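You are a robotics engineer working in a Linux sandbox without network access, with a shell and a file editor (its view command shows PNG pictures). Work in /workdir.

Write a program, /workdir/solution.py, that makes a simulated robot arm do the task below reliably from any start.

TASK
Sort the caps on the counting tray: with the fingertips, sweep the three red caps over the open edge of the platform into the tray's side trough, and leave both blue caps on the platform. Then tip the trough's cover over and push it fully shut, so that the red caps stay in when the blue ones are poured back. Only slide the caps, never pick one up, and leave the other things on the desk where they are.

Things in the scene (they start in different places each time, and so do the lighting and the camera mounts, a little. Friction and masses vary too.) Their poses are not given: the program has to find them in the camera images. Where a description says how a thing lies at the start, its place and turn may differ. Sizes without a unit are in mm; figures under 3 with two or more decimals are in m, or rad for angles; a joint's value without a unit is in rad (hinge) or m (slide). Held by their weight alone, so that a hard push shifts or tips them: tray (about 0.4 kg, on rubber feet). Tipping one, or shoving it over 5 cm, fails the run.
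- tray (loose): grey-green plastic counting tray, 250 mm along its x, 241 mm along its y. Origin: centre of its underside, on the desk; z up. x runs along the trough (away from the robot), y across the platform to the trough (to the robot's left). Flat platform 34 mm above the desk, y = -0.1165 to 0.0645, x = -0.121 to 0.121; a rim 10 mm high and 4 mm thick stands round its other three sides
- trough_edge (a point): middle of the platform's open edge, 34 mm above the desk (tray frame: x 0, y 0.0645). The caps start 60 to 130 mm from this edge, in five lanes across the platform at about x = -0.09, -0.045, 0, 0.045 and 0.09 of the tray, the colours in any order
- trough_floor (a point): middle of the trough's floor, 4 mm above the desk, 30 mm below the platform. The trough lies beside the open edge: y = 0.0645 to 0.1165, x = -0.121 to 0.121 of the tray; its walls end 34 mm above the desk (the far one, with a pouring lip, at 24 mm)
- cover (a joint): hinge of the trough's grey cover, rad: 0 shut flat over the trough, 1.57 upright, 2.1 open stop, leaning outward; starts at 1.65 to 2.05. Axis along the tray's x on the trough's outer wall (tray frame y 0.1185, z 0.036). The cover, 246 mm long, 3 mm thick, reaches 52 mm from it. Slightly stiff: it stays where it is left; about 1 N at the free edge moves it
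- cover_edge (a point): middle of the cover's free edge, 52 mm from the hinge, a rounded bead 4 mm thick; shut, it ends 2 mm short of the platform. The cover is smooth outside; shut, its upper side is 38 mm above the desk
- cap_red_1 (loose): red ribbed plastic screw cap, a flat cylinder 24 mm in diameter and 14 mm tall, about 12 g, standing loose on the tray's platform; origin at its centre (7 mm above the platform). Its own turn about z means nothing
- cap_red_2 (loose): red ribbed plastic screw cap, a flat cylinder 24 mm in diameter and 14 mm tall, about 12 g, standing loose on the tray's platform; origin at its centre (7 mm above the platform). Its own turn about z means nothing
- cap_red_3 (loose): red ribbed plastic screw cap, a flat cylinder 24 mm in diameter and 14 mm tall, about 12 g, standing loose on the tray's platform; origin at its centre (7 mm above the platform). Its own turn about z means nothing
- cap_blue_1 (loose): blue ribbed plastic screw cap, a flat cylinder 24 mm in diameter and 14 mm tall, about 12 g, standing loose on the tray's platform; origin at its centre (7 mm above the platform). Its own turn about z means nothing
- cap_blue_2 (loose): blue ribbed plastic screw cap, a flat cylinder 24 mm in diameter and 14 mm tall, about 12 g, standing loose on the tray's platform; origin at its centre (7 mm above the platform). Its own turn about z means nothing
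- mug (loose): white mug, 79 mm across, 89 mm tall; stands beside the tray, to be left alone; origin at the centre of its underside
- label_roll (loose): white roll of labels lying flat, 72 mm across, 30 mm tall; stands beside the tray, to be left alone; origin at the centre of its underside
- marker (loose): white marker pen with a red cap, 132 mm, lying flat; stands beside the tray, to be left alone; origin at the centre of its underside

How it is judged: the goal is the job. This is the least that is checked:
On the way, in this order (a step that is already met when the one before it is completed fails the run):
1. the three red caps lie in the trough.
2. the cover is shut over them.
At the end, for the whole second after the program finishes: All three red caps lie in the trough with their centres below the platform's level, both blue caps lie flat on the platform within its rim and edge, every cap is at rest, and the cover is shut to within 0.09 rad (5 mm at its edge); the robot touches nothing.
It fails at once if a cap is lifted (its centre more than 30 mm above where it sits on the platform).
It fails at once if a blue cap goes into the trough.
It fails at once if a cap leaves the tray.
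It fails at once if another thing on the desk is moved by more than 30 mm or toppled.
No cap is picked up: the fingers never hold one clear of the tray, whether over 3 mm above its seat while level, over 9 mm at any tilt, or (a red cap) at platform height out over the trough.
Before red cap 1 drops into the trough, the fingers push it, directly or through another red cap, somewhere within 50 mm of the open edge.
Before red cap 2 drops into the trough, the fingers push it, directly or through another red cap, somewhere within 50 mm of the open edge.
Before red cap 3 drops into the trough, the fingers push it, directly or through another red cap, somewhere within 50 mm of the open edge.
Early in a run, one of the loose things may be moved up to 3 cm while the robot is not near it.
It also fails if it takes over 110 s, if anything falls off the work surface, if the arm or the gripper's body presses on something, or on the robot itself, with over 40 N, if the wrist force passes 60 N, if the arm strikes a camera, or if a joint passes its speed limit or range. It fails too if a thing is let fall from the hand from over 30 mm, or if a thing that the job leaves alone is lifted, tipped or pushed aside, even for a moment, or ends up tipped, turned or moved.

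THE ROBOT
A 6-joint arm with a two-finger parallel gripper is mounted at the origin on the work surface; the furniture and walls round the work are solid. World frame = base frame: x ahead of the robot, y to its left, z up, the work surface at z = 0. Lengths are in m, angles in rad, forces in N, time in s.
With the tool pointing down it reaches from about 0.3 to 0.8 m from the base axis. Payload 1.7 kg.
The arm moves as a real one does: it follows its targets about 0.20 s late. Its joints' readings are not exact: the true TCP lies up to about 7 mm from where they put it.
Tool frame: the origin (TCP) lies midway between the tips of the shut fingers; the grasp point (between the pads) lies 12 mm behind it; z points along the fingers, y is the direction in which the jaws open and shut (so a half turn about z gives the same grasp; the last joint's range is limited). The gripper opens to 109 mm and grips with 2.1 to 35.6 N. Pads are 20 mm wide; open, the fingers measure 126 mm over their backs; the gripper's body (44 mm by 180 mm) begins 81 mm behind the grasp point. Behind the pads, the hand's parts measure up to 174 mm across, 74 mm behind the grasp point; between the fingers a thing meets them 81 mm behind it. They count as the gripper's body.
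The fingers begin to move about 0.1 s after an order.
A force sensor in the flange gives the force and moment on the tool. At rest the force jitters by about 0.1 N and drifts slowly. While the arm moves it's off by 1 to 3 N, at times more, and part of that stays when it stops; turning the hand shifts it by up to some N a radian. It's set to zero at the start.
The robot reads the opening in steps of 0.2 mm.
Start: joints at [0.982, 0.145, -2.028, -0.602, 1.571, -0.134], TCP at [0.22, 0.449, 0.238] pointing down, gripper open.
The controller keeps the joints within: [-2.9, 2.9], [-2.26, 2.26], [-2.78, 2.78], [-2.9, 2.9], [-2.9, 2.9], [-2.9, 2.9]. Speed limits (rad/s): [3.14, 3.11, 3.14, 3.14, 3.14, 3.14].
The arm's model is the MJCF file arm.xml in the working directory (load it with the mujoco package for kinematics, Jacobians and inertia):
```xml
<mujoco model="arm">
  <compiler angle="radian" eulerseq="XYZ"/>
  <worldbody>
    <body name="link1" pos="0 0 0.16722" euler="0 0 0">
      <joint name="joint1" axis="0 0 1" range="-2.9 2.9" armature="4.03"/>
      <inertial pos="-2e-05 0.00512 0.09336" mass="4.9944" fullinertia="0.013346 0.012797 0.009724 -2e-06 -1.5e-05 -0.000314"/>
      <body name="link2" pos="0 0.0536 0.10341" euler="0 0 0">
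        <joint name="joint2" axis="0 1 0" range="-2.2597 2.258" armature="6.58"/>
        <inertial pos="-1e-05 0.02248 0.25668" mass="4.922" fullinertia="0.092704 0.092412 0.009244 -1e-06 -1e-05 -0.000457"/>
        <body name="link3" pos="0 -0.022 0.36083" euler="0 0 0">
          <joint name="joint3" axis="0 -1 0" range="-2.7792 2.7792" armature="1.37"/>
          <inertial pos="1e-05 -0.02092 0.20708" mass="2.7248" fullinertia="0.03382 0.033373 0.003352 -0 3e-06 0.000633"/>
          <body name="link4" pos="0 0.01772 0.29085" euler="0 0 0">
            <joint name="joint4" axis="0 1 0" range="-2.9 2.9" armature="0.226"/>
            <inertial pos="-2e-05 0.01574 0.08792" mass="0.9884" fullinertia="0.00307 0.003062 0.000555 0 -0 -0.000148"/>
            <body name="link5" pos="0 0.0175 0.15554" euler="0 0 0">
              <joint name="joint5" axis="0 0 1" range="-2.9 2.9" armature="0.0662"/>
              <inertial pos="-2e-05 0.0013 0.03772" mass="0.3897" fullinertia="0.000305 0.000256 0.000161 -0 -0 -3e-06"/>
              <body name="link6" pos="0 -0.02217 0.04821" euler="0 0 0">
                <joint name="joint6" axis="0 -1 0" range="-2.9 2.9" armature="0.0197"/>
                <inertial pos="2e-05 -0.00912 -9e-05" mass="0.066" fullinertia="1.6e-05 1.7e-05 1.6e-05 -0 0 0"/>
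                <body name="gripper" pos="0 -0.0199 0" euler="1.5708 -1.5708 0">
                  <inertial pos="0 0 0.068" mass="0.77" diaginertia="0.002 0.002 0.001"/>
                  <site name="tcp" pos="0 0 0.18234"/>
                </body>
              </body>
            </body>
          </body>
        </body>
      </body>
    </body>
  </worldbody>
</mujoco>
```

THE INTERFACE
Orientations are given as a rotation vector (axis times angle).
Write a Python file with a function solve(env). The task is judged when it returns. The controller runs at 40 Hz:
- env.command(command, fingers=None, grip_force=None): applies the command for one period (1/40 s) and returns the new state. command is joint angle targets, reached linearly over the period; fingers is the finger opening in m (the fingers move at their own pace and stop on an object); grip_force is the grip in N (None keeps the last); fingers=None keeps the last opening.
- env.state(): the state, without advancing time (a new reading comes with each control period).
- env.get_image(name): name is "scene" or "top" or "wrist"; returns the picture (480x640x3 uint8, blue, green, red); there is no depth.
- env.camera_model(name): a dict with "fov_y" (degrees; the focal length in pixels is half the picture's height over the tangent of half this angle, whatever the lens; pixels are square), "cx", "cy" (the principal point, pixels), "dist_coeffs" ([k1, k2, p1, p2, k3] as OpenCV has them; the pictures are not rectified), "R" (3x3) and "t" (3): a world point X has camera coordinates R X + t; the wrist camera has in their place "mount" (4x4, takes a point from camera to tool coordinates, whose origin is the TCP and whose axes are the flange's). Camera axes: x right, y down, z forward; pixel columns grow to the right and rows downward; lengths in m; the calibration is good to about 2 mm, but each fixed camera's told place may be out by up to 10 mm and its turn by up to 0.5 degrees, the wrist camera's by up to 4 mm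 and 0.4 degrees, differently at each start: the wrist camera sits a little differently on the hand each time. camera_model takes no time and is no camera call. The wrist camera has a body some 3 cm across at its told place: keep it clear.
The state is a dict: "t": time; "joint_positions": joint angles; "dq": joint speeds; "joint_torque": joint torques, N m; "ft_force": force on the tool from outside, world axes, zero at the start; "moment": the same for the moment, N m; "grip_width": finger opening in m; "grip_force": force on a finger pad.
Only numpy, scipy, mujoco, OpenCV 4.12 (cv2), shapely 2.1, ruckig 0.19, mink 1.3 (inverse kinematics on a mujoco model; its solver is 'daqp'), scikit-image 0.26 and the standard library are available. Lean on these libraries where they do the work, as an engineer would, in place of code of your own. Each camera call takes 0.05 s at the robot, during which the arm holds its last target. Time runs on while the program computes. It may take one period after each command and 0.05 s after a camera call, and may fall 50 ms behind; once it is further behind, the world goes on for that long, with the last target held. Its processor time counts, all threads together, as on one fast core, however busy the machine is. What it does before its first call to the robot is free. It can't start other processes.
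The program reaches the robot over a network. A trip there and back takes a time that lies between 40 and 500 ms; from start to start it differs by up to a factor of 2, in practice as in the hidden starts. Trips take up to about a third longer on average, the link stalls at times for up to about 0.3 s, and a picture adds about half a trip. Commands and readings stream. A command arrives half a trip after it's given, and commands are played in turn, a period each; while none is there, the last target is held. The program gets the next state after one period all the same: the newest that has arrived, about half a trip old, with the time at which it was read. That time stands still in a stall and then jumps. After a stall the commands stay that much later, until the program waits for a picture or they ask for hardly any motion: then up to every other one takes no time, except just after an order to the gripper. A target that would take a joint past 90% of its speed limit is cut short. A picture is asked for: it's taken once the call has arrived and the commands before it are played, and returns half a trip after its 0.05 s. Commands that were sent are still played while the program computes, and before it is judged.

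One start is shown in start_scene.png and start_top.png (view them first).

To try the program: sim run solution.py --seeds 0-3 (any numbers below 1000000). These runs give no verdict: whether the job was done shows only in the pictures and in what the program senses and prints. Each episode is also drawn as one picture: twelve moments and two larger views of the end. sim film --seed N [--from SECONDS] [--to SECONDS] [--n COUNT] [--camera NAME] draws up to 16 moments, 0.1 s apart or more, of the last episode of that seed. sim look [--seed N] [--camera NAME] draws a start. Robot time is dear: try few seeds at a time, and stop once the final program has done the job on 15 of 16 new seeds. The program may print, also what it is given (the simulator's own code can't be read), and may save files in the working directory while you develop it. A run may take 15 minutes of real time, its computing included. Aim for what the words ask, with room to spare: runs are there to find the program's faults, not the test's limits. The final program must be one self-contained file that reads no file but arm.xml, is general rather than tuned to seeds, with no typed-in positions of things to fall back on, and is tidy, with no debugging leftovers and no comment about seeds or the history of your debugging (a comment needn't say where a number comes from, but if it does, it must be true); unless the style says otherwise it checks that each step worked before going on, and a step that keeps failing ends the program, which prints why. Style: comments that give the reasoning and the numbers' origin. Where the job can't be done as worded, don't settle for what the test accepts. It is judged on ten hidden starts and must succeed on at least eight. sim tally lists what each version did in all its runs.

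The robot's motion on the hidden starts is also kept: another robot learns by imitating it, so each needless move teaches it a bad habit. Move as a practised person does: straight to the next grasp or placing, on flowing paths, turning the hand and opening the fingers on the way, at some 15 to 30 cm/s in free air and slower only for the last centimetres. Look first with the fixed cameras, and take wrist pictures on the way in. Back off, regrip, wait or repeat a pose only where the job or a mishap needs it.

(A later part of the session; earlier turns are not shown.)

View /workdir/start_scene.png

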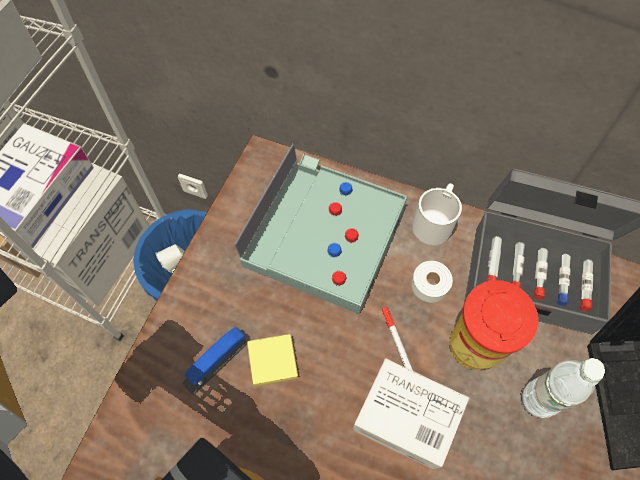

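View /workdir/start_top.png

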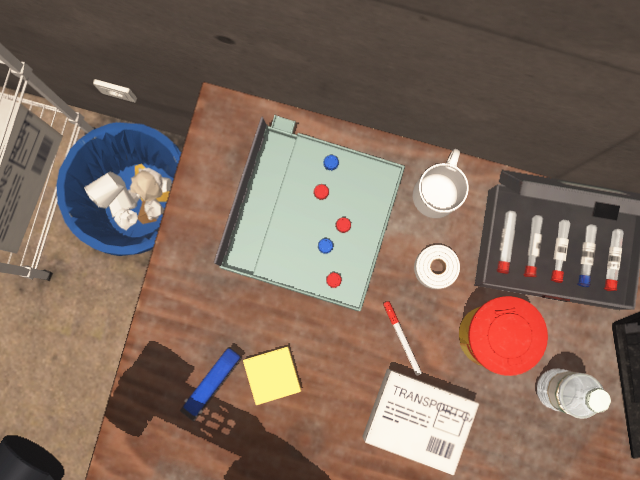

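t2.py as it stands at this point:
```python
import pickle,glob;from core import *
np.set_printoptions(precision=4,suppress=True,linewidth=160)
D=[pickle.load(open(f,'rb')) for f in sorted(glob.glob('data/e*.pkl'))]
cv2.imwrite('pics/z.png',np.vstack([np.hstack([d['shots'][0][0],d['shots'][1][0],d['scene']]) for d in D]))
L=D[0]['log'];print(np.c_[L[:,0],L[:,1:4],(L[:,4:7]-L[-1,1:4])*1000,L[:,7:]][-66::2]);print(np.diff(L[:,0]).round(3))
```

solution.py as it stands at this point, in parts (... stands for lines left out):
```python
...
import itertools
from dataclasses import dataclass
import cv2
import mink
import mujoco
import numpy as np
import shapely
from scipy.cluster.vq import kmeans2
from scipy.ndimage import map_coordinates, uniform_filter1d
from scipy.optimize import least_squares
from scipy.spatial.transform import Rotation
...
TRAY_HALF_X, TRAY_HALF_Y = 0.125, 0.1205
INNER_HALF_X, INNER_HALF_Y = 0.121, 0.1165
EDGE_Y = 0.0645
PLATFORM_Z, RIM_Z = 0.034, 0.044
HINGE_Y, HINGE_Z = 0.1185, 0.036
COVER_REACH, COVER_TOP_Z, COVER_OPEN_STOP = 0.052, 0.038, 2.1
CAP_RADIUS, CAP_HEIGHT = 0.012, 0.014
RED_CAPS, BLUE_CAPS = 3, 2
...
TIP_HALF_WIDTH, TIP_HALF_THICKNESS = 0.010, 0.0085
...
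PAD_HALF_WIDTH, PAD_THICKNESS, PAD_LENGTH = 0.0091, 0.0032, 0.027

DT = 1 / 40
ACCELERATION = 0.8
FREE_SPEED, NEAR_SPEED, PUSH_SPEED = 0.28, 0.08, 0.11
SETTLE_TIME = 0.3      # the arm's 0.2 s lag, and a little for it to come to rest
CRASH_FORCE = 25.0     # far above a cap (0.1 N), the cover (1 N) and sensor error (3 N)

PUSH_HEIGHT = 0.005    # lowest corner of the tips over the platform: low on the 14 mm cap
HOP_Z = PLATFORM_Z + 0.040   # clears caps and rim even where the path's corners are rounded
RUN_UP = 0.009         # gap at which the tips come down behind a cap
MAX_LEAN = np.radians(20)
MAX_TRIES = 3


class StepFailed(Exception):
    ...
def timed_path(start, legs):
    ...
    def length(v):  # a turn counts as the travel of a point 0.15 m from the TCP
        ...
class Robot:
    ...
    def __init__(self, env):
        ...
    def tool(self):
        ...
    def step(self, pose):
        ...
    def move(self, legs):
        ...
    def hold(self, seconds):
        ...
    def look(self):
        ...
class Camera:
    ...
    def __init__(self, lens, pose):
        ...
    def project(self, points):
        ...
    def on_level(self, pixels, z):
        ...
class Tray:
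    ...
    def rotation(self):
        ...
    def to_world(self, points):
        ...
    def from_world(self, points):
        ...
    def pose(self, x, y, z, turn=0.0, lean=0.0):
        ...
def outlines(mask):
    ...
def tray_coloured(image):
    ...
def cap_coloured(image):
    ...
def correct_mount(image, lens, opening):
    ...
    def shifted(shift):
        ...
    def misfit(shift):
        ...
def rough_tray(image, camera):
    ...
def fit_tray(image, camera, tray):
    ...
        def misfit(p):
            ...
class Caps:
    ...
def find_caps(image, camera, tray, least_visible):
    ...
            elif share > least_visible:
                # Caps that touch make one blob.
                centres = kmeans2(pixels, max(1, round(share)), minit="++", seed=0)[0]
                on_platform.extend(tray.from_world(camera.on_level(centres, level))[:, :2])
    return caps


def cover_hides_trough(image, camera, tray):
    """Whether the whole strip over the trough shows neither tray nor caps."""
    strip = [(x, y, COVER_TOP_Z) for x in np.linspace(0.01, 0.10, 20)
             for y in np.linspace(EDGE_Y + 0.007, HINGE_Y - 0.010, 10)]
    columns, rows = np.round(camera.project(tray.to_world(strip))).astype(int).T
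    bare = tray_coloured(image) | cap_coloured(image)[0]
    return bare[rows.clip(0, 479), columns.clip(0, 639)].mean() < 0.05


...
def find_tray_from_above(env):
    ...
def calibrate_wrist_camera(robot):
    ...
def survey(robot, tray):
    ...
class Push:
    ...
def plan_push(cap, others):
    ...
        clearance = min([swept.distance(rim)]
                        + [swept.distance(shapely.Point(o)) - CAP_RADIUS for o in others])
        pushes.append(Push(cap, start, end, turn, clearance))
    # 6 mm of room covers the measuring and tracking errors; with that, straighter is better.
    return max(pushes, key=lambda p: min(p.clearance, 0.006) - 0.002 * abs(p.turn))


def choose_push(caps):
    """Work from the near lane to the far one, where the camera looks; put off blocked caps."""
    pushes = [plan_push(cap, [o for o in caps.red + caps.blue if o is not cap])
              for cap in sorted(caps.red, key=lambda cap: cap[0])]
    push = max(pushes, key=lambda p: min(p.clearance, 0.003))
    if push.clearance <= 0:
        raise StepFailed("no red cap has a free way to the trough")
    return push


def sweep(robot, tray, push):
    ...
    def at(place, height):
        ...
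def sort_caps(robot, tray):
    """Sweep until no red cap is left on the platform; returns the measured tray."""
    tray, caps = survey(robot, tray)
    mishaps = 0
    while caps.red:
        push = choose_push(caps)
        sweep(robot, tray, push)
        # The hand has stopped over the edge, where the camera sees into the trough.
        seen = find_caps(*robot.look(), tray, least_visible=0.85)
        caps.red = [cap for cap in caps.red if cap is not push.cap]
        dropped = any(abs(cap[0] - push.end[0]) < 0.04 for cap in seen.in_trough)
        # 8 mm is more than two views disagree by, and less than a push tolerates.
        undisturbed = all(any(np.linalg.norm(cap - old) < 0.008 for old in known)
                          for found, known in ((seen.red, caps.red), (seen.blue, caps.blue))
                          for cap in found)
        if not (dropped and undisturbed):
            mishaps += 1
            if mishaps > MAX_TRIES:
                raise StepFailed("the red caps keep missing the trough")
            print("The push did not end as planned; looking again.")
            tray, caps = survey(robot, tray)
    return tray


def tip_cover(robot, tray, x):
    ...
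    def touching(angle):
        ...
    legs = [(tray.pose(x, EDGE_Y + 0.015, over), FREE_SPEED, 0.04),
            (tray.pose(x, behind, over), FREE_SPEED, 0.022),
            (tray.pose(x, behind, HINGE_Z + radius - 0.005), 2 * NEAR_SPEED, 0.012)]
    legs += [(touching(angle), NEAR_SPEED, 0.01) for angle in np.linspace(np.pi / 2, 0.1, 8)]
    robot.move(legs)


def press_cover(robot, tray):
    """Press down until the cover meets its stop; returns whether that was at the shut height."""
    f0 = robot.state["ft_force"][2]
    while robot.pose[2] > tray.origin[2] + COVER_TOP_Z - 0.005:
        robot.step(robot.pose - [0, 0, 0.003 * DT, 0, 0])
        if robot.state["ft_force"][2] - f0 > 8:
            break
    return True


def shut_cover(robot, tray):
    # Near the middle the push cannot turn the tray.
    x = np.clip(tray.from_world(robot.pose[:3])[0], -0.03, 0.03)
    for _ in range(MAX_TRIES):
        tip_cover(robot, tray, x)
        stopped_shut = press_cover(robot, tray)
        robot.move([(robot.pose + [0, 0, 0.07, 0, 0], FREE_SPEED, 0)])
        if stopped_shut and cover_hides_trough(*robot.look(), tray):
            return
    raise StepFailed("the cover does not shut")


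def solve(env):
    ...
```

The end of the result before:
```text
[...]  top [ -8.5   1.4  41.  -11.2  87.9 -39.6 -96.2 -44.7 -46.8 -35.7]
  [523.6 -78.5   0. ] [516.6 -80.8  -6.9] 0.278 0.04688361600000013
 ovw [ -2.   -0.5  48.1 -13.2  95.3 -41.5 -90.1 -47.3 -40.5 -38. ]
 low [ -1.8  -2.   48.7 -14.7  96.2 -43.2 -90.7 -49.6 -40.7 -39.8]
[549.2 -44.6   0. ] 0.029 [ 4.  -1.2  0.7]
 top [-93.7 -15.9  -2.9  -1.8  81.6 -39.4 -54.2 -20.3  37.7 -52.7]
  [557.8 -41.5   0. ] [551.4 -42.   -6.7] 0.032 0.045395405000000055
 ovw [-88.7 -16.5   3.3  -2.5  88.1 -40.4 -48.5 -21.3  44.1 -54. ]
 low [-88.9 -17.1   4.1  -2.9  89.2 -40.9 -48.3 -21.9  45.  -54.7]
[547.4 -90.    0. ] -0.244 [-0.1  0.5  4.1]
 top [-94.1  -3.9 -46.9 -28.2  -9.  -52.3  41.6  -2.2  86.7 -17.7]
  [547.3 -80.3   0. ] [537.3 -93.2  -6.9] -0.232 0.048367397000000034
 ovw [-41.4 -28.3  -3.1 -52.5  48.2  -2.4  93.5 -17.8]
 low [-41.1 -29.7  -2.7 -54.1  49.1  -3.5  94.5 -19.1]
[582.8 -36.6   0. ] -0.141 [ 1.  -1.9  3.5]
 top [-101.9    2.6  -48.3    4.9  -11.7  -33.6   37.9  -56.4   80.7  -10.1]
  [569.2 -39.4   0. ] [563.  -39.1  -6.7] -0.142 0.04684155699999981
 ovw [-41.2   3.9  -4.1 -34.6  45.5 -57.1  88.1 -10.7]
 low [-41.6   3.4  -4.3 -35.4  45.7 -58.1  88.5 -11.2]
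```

```bash
cd /workdir; cat > wrap.py <<'E'

import pickle as _p, time as _t
_REC={'log':[],'ev':[]}
_solve=solve
def _spy(name):
    f=globals()[name]
    def g(*a,**k):
        t=_REC['log'][-1][0] if _REC['log'] else 0; n=len(_REC['log'])
        r=f(*a,**k)
        if name=='fit_tray' and r is not None: print('%.1f tray'%t,(r.origin*1e3).round(1),round(r.yaw,3)); _REC['tray']=(r.origin,r.yaw)
        elif name=='find_caps': print('%.1f caps'%t,*[(np.array(v)*1e3).round().astype(int).tolist() for v in (r.red,r.blue,r.in_trough)])
        elif name=='choose_push': print('   push',(r.cap*1e3).round(),'turn %.0f clear %.1f'%(np.degrees(r.turn),r.clearance*1e3))
        elif name in('press_cover','cover_hides_trough','fit_tray'): print('%.1f'%t,name,r)
        _REC['ev'].append((name,n,len(_REC['log'])))
        return r
    globals()[name]=g
for _n in ['fit_tray','find_caps','choose_push','press_cover','cover_hides_trough','sweep','tip_cover']: _spy(_n)
_step=Robot.step
def _s(s,pose):
    _step(s,pose); _REC['log'].append(np.r_[s.state['t'],pose,s.tool()[:3,3],s.state['ft_force'],s.state['joint_positions']])
Robot.step=_s
_look=Robot.look
def _l(s):
    im,c=_look(s); _REC.setdefault('looks',[]).append((im,c.rotation,c.place)); return im,c
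Robot.look=_l
def solve(env):
    _REC['wrist_m']=env.camera_model('wrist');_REC['top_m']=env.camera_model('top')
    gi=env.get_image
    class E:
        def __getattr__(s,n): return getattr(env,n)
        def get_image(s,n):
            im=gi(n); _REC.setdefault(n,im); return im
    try: _solve(E())
    finally:
        f='data/r%d.pkl'%_t.time_ns(); _REC['log']=np.array(_REC['log']); _p.dump(_REC,open(f,'wb')); print(f)
E
sed 's/^PUSH_HEIGHT = 0.005/PUSH_HEIGHT = 0.007/' solution.py | cat - wrap.py > dev.py; sim run dev.py --seeds 10-11
cat > an.py <<'E'
import pickle,glob,sys;from solution import *
np.set_printoptions(precision=1,suppress=True,linewidth=170)
fs=sorted(glob.glob('data/r*.pkl'))[-int(sys.argv[1]):]
rows=[]
for f in fs:
    d=pickle.load(open(f,'rb'));L=d['log'];t=Tray(*d['tray']);print(f)
    ims=[cv2.resize(l[0],(384,288)) for l in d['looks'][:5]];rows.append(np.hstack(ims+[ims[0]*0]*(5-len(ims))))
    for n,a,b in d['ev']:
        if n in sys.argv[2:]:
            print(n);s=L[a:b+25:3];print(np.c_[s[:,0],t.from_world(s[:,1:4])*1e3,t.from_world(s[:,6:9])*1e3,s[:,9:12]])
cv2.imwrite('pics/z.png',np.vstack(rows))
E
python3 an.py 2 press_cover
```

View /workdir/pics/z.png

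```text
seed 10: ran (22.57 s)
  peaks (forces smoothed over 0.04 s; joint_speed as a share of its limit): {'wrist_N': 17.48, 'joint_speed': 0.49}
  printed:
    3.6 fit_tray None
    4.9 fit_tray None
    6.1 tray [516.3 -80.5  -6.9] 0.278
    6.1 caps [[-3, -1], [48, -13], [95, -42]] [[-90, -47], [-41, -38]] []
       push [-3. -1.] turn 0 clear 16.3
    9.2 caps [[47, -16], [95, -43]] [[-42, -41]] [[6, 99]]
       push [ 48. -13.] turn 0 clear 25.1
    12.2 caps [[95, -44]] [] [[12, 99], [52, 99]]
       push [ 95. -42.] turn 0 clear 14.4
    15.7 caps [] [] [[59, 100], [97, 70]]
    18.7 press_cover True
    20.6 cover_hides_trough True
    Done: the red caps are in the trough and the cover is shut.
    data/r1799214306962036417.pkl
seed 11: ran (20.24 s)
  peaks (forces smoothed over 0.04 s; joint_speed as a share of its limit): {'wrist_N': 20.53, 'joint_speed': 0.48}
  printed:
    3.6 tray [551.6 -42.   -5.9] 0.032
    3.6 caps [[-89, -17], [3, -3], [88, -41]] [[-49, -22], [44, -54]] []
       push [-89. -17.] turn 0 clear 16.3
    6.7 caps [[3, -2]] [[-49, -21]] [[-78, 96]]
       push [ 3. -3.] turn 0 clear 21.3
    9.7 caps [[88, -40]] [] [[11, 72]]
       push [ 88. -41.] turn 0 clear 21.4
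    13.1 caps [] [[44, -54]] [[90, 72]]
    16.2 press_cover True
    18.3 cover_hides_trough True
    Done: the red caps are in the trough and the cover is shut.
    data/r1799214306163991916.pkl
seed 10 drawn, picture: /workdir/pics/film_14_10.png
seed 11 drawn, picture: /workdir/pics/film_14_11.png
2 run
data/r1799214306163991916.pkl
press_cover
[[ 16.2  30.   89.4  41.7  31.6 103.8  68.5  -2.9   2.5   2.5]
 [ 16.3  30.   89.4  41.5  31.5  99.3  63.6  -1.4   1.4   1.8]
 [ 16.3  30.   89.4  41.3  31.1  96.   58.7  -0.5   1.3   1.9]
 [ 16.4  30.   89.4  41.   30.6  92.9  52.1  -2.2   2.6   1.7]
 [ 16.5  30.   89.4  40.8  30.   91.1  46.7  -1.9   1.6   1.4]
 [ 16.6  30.   89.4  40.6  29.4  90.2  43.1  -1.9   2.    0.5]
 [ 16.6  30.   89.4  40.4  29.4  89.8  41.7  -2.6   2.2   0.7]
 [ 16.7  30.   89.4  40.1  29.6  89.6  41.5  -3.3   2.1   1.1]
 [ 16.8  30.   89.4  39.9  29.8  89.5  41.6  -2.3   1.5   0.4]
 [ 16.9  30.   89.4  39.7  29.9  89.5  41.5  -3.3   2.3   1.6]
 [ 16.9  30.   89.4  39.5  29.9  89.4  41.2  -3.1   2.1   0.8]
 [ 17.   30.   89.4  39.2  29.9  89.4  40.9  -2.7   2.1   1.3]
 [ 17.1  30.   89.4  39.   29.9  89.4  40.5  -2.7   2.1   1. ]
 [ 17.2  30.   89.4  38.8  29.9  89.4  40.4  -3.3   1.7   3.1]
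 [ 17.2  30.   89.4  38.6  30.   89.4  40.3  -6.7   2.6   7.2]
 [ 17.3  30.   89.4  38.3  30.   89.4  40.2  -9.7   2.2   9.4]
 [ 17.4  30.   89.4  39.1  30.1  89.4  40.2 -12.2   2.3  11.9]
 [ 17.5  30.   89.4  42.8  30.2  89.4  40.2 -11.4   2.3  12.1]
 [ 17.6  30.   89.4  51.1  30.3  89.3  40.2 -12.1   2.2  14.1]
 [ 17.6  30.   89.4  63.8  30.4  89.3  40.1 -12.7   2.4  14.8]
 [ 17.7  30.   89.4  79.5  30.5  89.3  40.1 -13.8   1.8  16.4]
 [ 17.8  30.   89.4  93.1  30.5  89.3  40.1 -14.7   2.2  16.7]
 [ 17.8  30.   89.4 102.4  30.5  89.3  40.1 -14.3   2.2  16.5]
 [ 17.9  30.   89.4 107.1  30.2  89.3  41.1  -2.5   2.    0.4]]
data/r1799214306962036417.pkl
press_cover
[[ 18.8  30.   89.4  41.7  29.2 105.8  65.7   0.7   2.7   1.1]
 [ 18.8  30.   89.4  41.5  29.3 101.3  61.8   0.8   2.7  -0.1]
 [ 18.9  30.   89.4  41.3  29.3  97.5  57.2   0.    3.    0.6]
 [ 19.   30.   89.4  41.   29.3  94.7  52.8   1.    2.5   0.6]
 [ 19.1  30.   89.4  40.8  29.3  92.2  47.3   0.7   3.5   1.4]
 [ 19.1  30.   89.4  40.6  29.2  91.1  44.2   0.8   3.    0.2]
 [ 19.2  30.   89.4  40.4  29.2  90.2  41.8  -0.5   2.5   1.9]
 [ 19.3  30.   89.4  40.1  29.6  90.   41.8  -2.3   3.5   4.7]
 [ 19.4  30.   89.4  39.9  29.8  89.8  41.8  -1.9   3.7   4.3]
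 [ 19.4  30.   89.4  39.7  29.9  89.8  41.8  -2.7   3.4   5.9]
 [ 19.5  30.   89.4  39.5  30.4  89.5  41.8  -3.2   3.2   7.1]
 [ 19.6  30.   89.4  39.2  30.6  89.4  41.7  -4.2   3.8   8.6]
 [ 19.6  30.   89.4  40.   30.7  89.4  41.7  -4.6   3.4   9.2]
 [ 19.7  30.   89.4  43.7  30.9  89.3  41.7  -4.6   3.4  10.3]
 [ 19.8  30.   89.4  52.   31.   89.2  41.7  -6.1   3.3  12.5]
 [ 19.9  30.   89.4  64.7  31.2  89.1  41.7  -6.3   2.8  13.2]
 [ 20.   30.   89.4  80.4  31.3  89.1  41.6  -7.4   3.2  14.6]
 [ 20.   30.   89.4  94.   31.4  89.   41.6  -7.9   2.9  15.5]
 [ 20.1  30.   89.4 103.3  31.5  89.   41.6  -7.3   3.1  15.3]
 [ 20.2  30.   89.4 108.   31.5  89.   41.8  -3.9   3.3   6.6]]
```

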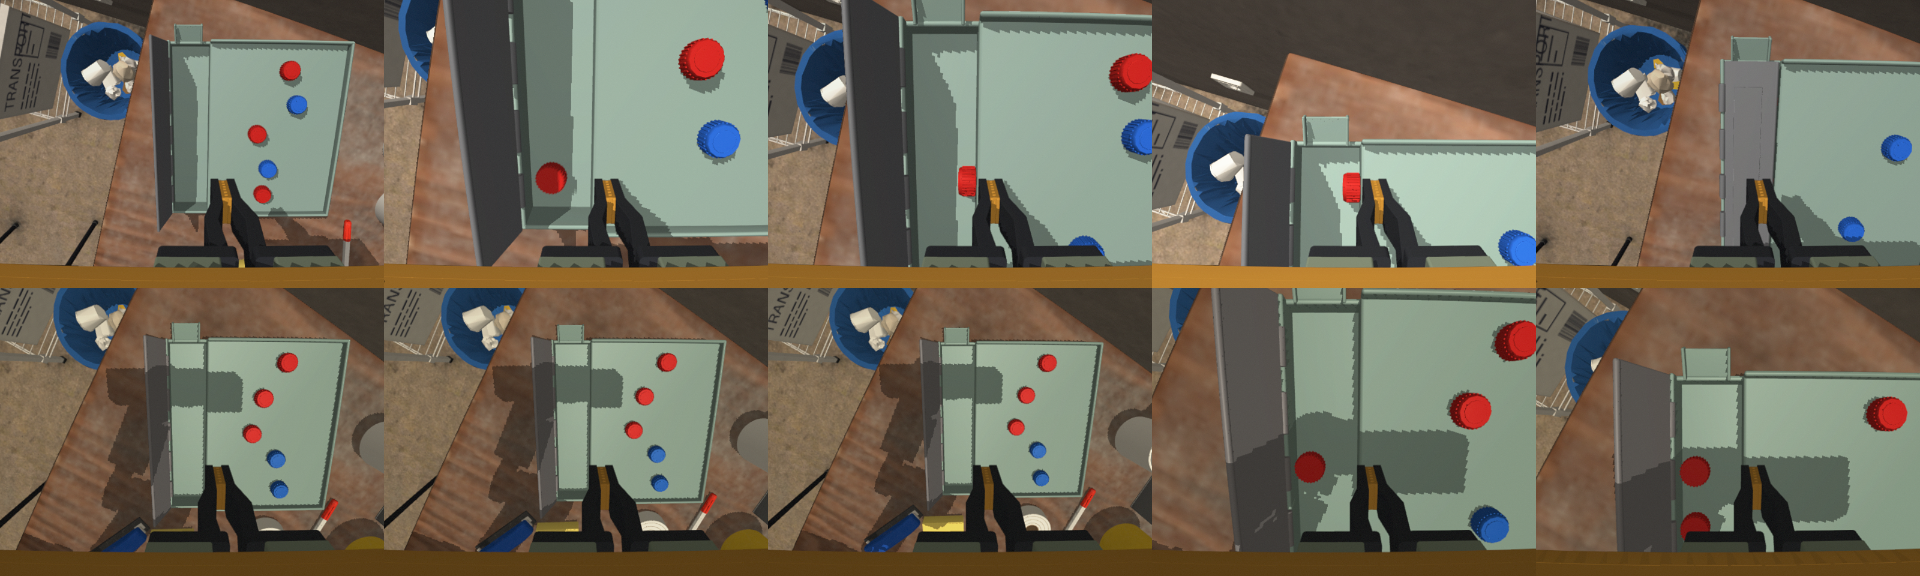

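```bash
cd /workdir; cat > t5.py <<'E'
import pickle,glob,time;from solution import *
import solution
np.set_printoptions(precision=1,suppress=True,linewidth=160)
ls=solution.least_squares
def spy(*a,**k):
    r=ls(*a,**k);spy.r=r;return r
solution.least_squares=spy
d=pickle.load(open(sorted(glob.glob('data/r*.pkl'))[1],'rb'))
out=[]
for im,R,p in d['looks'][:3]:
    T=np.eye(4);T[:3,:3]=R;T[:3,3]=p;c=Camera(d['wrist_m'],T)
    r=rough_tray(im,c);print(r,fit_tray(im,c,r),spy.r.x*1e3);print(spy.r.fun.reshape(3,-1))
cv2.imwrite('pics/z.png',cv2.resize(d['looks'][0][0],None,fx=2.5,fy=2.5))
E
python3 t5.py; python3 an.py 1 sweep | head -70;python3 t5.py >/dev/null
```

View /workdir/pics/z.png

View /workdir/pics/film_14_10.png

```text
Tray(origin=array([ 0.5, -0.1,  0. ]), yaw=np.float64(0.2733734359623634)) None [523.8 -68.1   9.7 280.9]
[[ 0.   0.   0.   0.   0.   0.   0.   0.   0.   0.   0.   0.   0.   0.   0.   0.   0.   0.   0.   0.   0.   0.   0.   0.   0.   0.   0.   0.   0.   0.   0.
   0.   0.   0.   0.   0.   0.   0.   0.   0. ]
 [-0.2 -0.2 -0.2  0.   0.   0.   0.   0.3  0.3  0.3  0.3  0.5  0.   0.  -0.3 -0.3 -0.  -0.  -0.  -0.   0.2  0.2  0.2  0.   0.   0.   0.   0.   0.   0.   0.
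   0.   0.  -0.2 -0.3 -0.3  0.   0.   0.   0. ]
 [-0.3 -0.   0.   0.   0.1  0.1  0.1  0.1  0.2  0.2  0.2  0.2 -0.5 -0.2 -0.2 -0.2 -0.1 -0.1  0.2  0.2  0.2  0.2 -0.2 -0.2 -0.2  0.1  0.1  0.1  0.4 -0.3 -0.3
  -0.  -0.   0.3  0.3 -0.2 -0.2 -0.2  0.1  0. ]]
Tray(origin=array([ 0.5, -0.1,  0. ]), yaw=np.float64(0.2743249501303351)) None [524.4 -66.3  12.1 281.1]
[[ 0.   0.   0.   0.   0.   0.   0.   0.   0.   0.   0.   0.   0.   0.   0.   0.   0.   0.   0.   0.   0.   0.   0.   0.   0.   0.   0.   0.   0.   0.   0.
   0.   0.   0.   0.   0.   0.   0.   0.   0. ]
 [-0.1  0.1  0.1  0.1  0.1  0.3  0.3 -0.4 -0.4 -0.2 -0.2 -0.2 -0.2  0.  -0.  -0.  -0.   0.2  0.2  0.2  0.2 -0.6  0.4  0.   0.   0.   0.   0.   0.   0.   0.
   0.   0.   0.   0.   0.   0.   0.   0.   0. ]
 [ 0.2  0.3  0.   0.1  0.1  0.1 -0.1 -0.1 -0.1 -0.  -0.  -0.3 -0.2 -0.2 -0.2 -0.2 -0.1 -0.1 -0.1 -0.1 -0.   0.   0.   0.1  0.1  0.1  0.1  0.2  0.2  0.2  0.2
   0.3  0.3  0.3 -0.2 -0.4 -0.3 -0.3  0.   0. ]]
Tray(origin=array([ 0.5, -0.1,  0. ]), yaw=np.float64(0.2768440508501979)) Tray(origin=array([ 0.5, -0.1, -0. ]), yaw=np.float64(0.27763086458993474)) [516.3 -80.5  -6.9 277.6]
[[ 0.8  0.8  0.   0.   0.   0.   0.3  0.3  0.3  0.3  0.3 -0.2 -0.2 -0.2 -0.2 -0.2 -0.2 -0.2 -0.2  0.1  0.1  0.1  0.1  0.1  0.1  0.1  0.1  0.4  0.4  0.1  0.4
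   0.4 -0.6 -0.6 -0.6 -0.4 -0.4 -0.4 -0.4 -0.4]
 [ 0.2  0.2  0.2  0.2  0.4  0.4  0.4  0.4  0.4 -0.4 -0.4 -0.4 -0.1 -0.1 -0.1 -0.2 -0.2 -0.2 -0.2 -0.2 -0.2 -0.2  0.1  0.1  0.1  0.   0.   0.   0.   0.   0.
   0.   0.   0.   0.   0.   0.   0.   0.   0. ]
 [-0.3 -0.3  0.1  0.1 -0.1 -0.1 -0.4 -0.4  0.1  0.1  0.1 -0.1 -0.2 -0.4 -0.4  0.3  0.3  0.1  0.1  0.1 -0.2 -0.2 -0.2  0.5  0.3  0.3  0.3  0.   0.   0.   0.
   0.  -0.3 -0.3 -0.3 -0.3  0.5  0.5  0.2  0.2]]
data/r1799214306962036417.pkl
sweep
[[  6.7  10.5  65.3 246.8  10.5  65.4 246.8   1.1   2.2  -0.2]
 [  6.8  10.4  64.6 245.6  10.5  65.4 246.8   1.2   2.1   0.2]
 [  6.8  10.1  62.1 241.   10.5  65.4 246.8   0.9   2.2  -0.2]
 [  6.9   9.4  57.4 232.5  10.5  65.3 246.8   1.3   2.5  -0. ]
 [  7.    8.5  50.5 220.1  10.5  65.3 246.8   1.2   2.1   0.2]
 [  7.1   7.3  41.6 204.   10.5  65.4 246.9   1.3   2.4  -0.1]
 [  7.2   5.9  31.6 185.9  10.5  65.3 246.9   1.4   2.6  -0.4]
 [  7.2   4.5  21.5 167.6  10.5  65.4 246.8   1.1   2.2  -0.6]
 [  7.3   3.1  11.4 149.3  11.9  64.1 247.1   0.7   1.6   0.8]
 [  7.4   1.7   1.3 130.9  12.3  60.7 242.1   0.7   2.7   0.7]
 [  7.5   0.4  -8.8 112.6  11.6  55.6 232.3   0.9   3.7   0. ]
 [  7.5  -1.  -18.5  95.   11.1  49.5 221.3   0.7   1.8   2.3]
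 [  7.6  -2.  -25.8  79.8  10.2  40.  204.5   1.3   2.3   1.6]
 [  7.7  -2.4 -29.2  67.7   9.   30.4 187.1   3.1   1.1   0.7]
 [  7.8  -2.6 -30.1  59.3   7.8  20.5 168.8   2.1   0.4   1.6]
 [  7.8  -2.6 -30.2  53.    6.5  10.4 150.5   1.    2.5   1.5]
 [  7.9  -2.6 -30.   47.1   5.1   0.2 132.1   0.9   1.5  -1. ]
 [  8.   -2.6 -28.1  43.1   3.9  -8.6 115.9   0.7  -0.4   0.8]
 [  8.   -2.6 -22.6  41.9   2.4 -16.3 100.3   1.    0.6  -0.3]
 [  8.1  -2.6 -14.7  41.8   0.6 -23.8  81.6   1.3   3.9   1.1]
 [  8.2  -2.6  -6.5  41.8  -0.4 -27.   69.8   0.3   2.8   0.4]
 [  8.3  -2.6   1.8  41.8  -0.8 -28.4  61.    1.1   1.9   0.2]
 [  8.3  -2.6  10.   41.8  -0.9 -28.7  54.2   0.9   1.3   0.7]
 [  8.4  -2.6  18.3  41.8  -0.9 -28.7  49.3   1.2   1.7   0.8]
 [  8.5  -2.6  26.5  41.8  -1.9 -26.8  45.7   2.    0.5  -0.6]
 [  8.6  -2.6  34.8  41.8  -2.5 -21.4  43.8   1.4   0.6   0.5]
 [  8.7  -2.6  43.   41.8  -2.3 -13.9  43.2   0.8   1.1   1.5]
 [  8.7  -2.6  50.6  41.8  -2.2  -5.3  42.6   1.2   1.2  -0.1]
 [  8.8  -2.6  54.9  41.8  -2.3   2.3  41.9   1.1   0.4  -1.4]
 [  8.9  -2.6  56.   41.8  -2.6  10.8  41.2   0.7   1.7  -0.5]
 [  8.9  -2.6  56.   41.8  -2.8  20.1  40.5   0.6   1.3  -0.9]
 [  9.   -2.6  56.   41.8  -3.1  27.2  40.    1.5   1.8   0.2]
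 [  9.1  -2.6  56.   41.8  -3.1  35.9  40.1   1.2   0.9  -0.4]
 [  9.2  -2.6  56.   41.8  -2.9  43.5  40.6   1.3   1.7  -0.4]
 [  9.8  -2.6  55.8  42.   -2.6  55.8  41.8   1.4   1.5  -0.7]
 [  9.9  -2.6  54.3  44.   -2.6  55.9  41.8   1.5   1.6  -0.5]
 [  9.9  -2.6  50.2  49.3  -2.6  55.9  41.8   1.2   1.7  -0.5]
 [ 10.   -2.4  43.3  57.9  -2.6  55.9  41.8   1.4   1.8  -0.5]]
sweep
[[  9.8  -2.6  56.   41.9  -2.6  55.7  41.8   1.5   1.4  -0.8]
 [  9.8  -2.6  55.1  43.   -2.6  55.8  41.8   1.6   1.8  -0.5]
 [  9.9  -2.6  51.9  47.1  -2.6  55.9  41.8   1.6   1.6  -0.6]
 [ 10.   -2.5  45.9  54.8  -2.6  55.9  41.8   1.2   1.7  -0.8]
 [ 10.1  -1.7  37.6  63.9  -2.6  56.   41.8   1.5   1.6  -0.5]
 [ 10.1   1.2  28.2  70.5  -2.6  56.   41.8   1.3   1.5  -0.8]
 [ 10.2   6.7  17.7  73.5  -2.5  55.9  41.9   1.4   1.7  -0.9]
 [ 10.3  15.1   5.   74.   -2.2  55.8  42.8   1.1   1.8  -0.1]
 [ 10.4  25.1  -9.9  74.   -2.   55.   45.5   2.3   2.2  -0.9]
 [ 10.4  34.1 -23.1  74.   -3.9  52.2  48.9   1.5   1.4  -1.9]
 [ 10.5  40.7 -32.8  73.4  -3.3  45.7  56.2   1.3   0.9  -0.8]
 [ 10.6  44.8 -38.9  70.5  -0.5  37.2  64.7   0.7   2.7  -0.8]
 [ 10.7  46.9 -42.1  64.5   4.3  27.3  71.    0.3   1.4  -0.3]
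 [ 10.7  47.5 -42.9  57.6  11.1  15.4  75.6   1.    1.3   1.9]
 [ 10.8  47.5 -43.   51.5  18.4   3.2  77.    0.4   1.3   1.2]
 [ 10.9  47.5 -42.2  46.3  24.7  -7.7  76.   -0.1   1.9  -1.2]
 [ 11.   47.5 -38.8  43.7  32.8 -20.7  75.2   2.5   3.4  -0.5]
 [ 11.   47.5 -31.8  43.2  38.6 -29.9  73.7   0.3   1.4  -1.8]
 [ 11.1  47.5 -23.6  43.2  43.1 -36.4  70.5   1.7   1.5   1.4]
 [ 11.2  47.5 -15.4  43.2  45.4 -39.9  64.5   2.2   1.7  -0. ]
 [ 11.3  47.5  -7.1  43.2  46.2 -41.2  57.5   1.7   1.7   0.5]
 [ 11.3  47.5   1.1  43.2  46.5 -41.3  51.1   1.7   2.    1. ]
 [ 11.4  47.5   9.4  43.2  46.3 -41.   46.5   1.3   1.6  -0.2]
 [ 11.5  47.5  17.6  43.2  47.3 -39.8  45.5   1.8   1.5   0. ]
 [ 11.6  47.5  25.9  43.2  48.6 -32.8  45.4   3.1   1.    0.4]
 [ 11.6  47.5  34.1  43.2  48.4 -24.5  44.7   1.5   2.2   0. ]
 [ 11.7  47.5  42.4  43.2  48.2 -16.6  44.    1.3   1.3  -0.2]
 [ 11.8  47.5  50.   43.2  48.   -6.9  43.4   1.9   2.3  -0.3]
 [ 11.8  47.5  54.7  43.2  47.9  -1.2  43.1   1.3   1.8   0.4]
```

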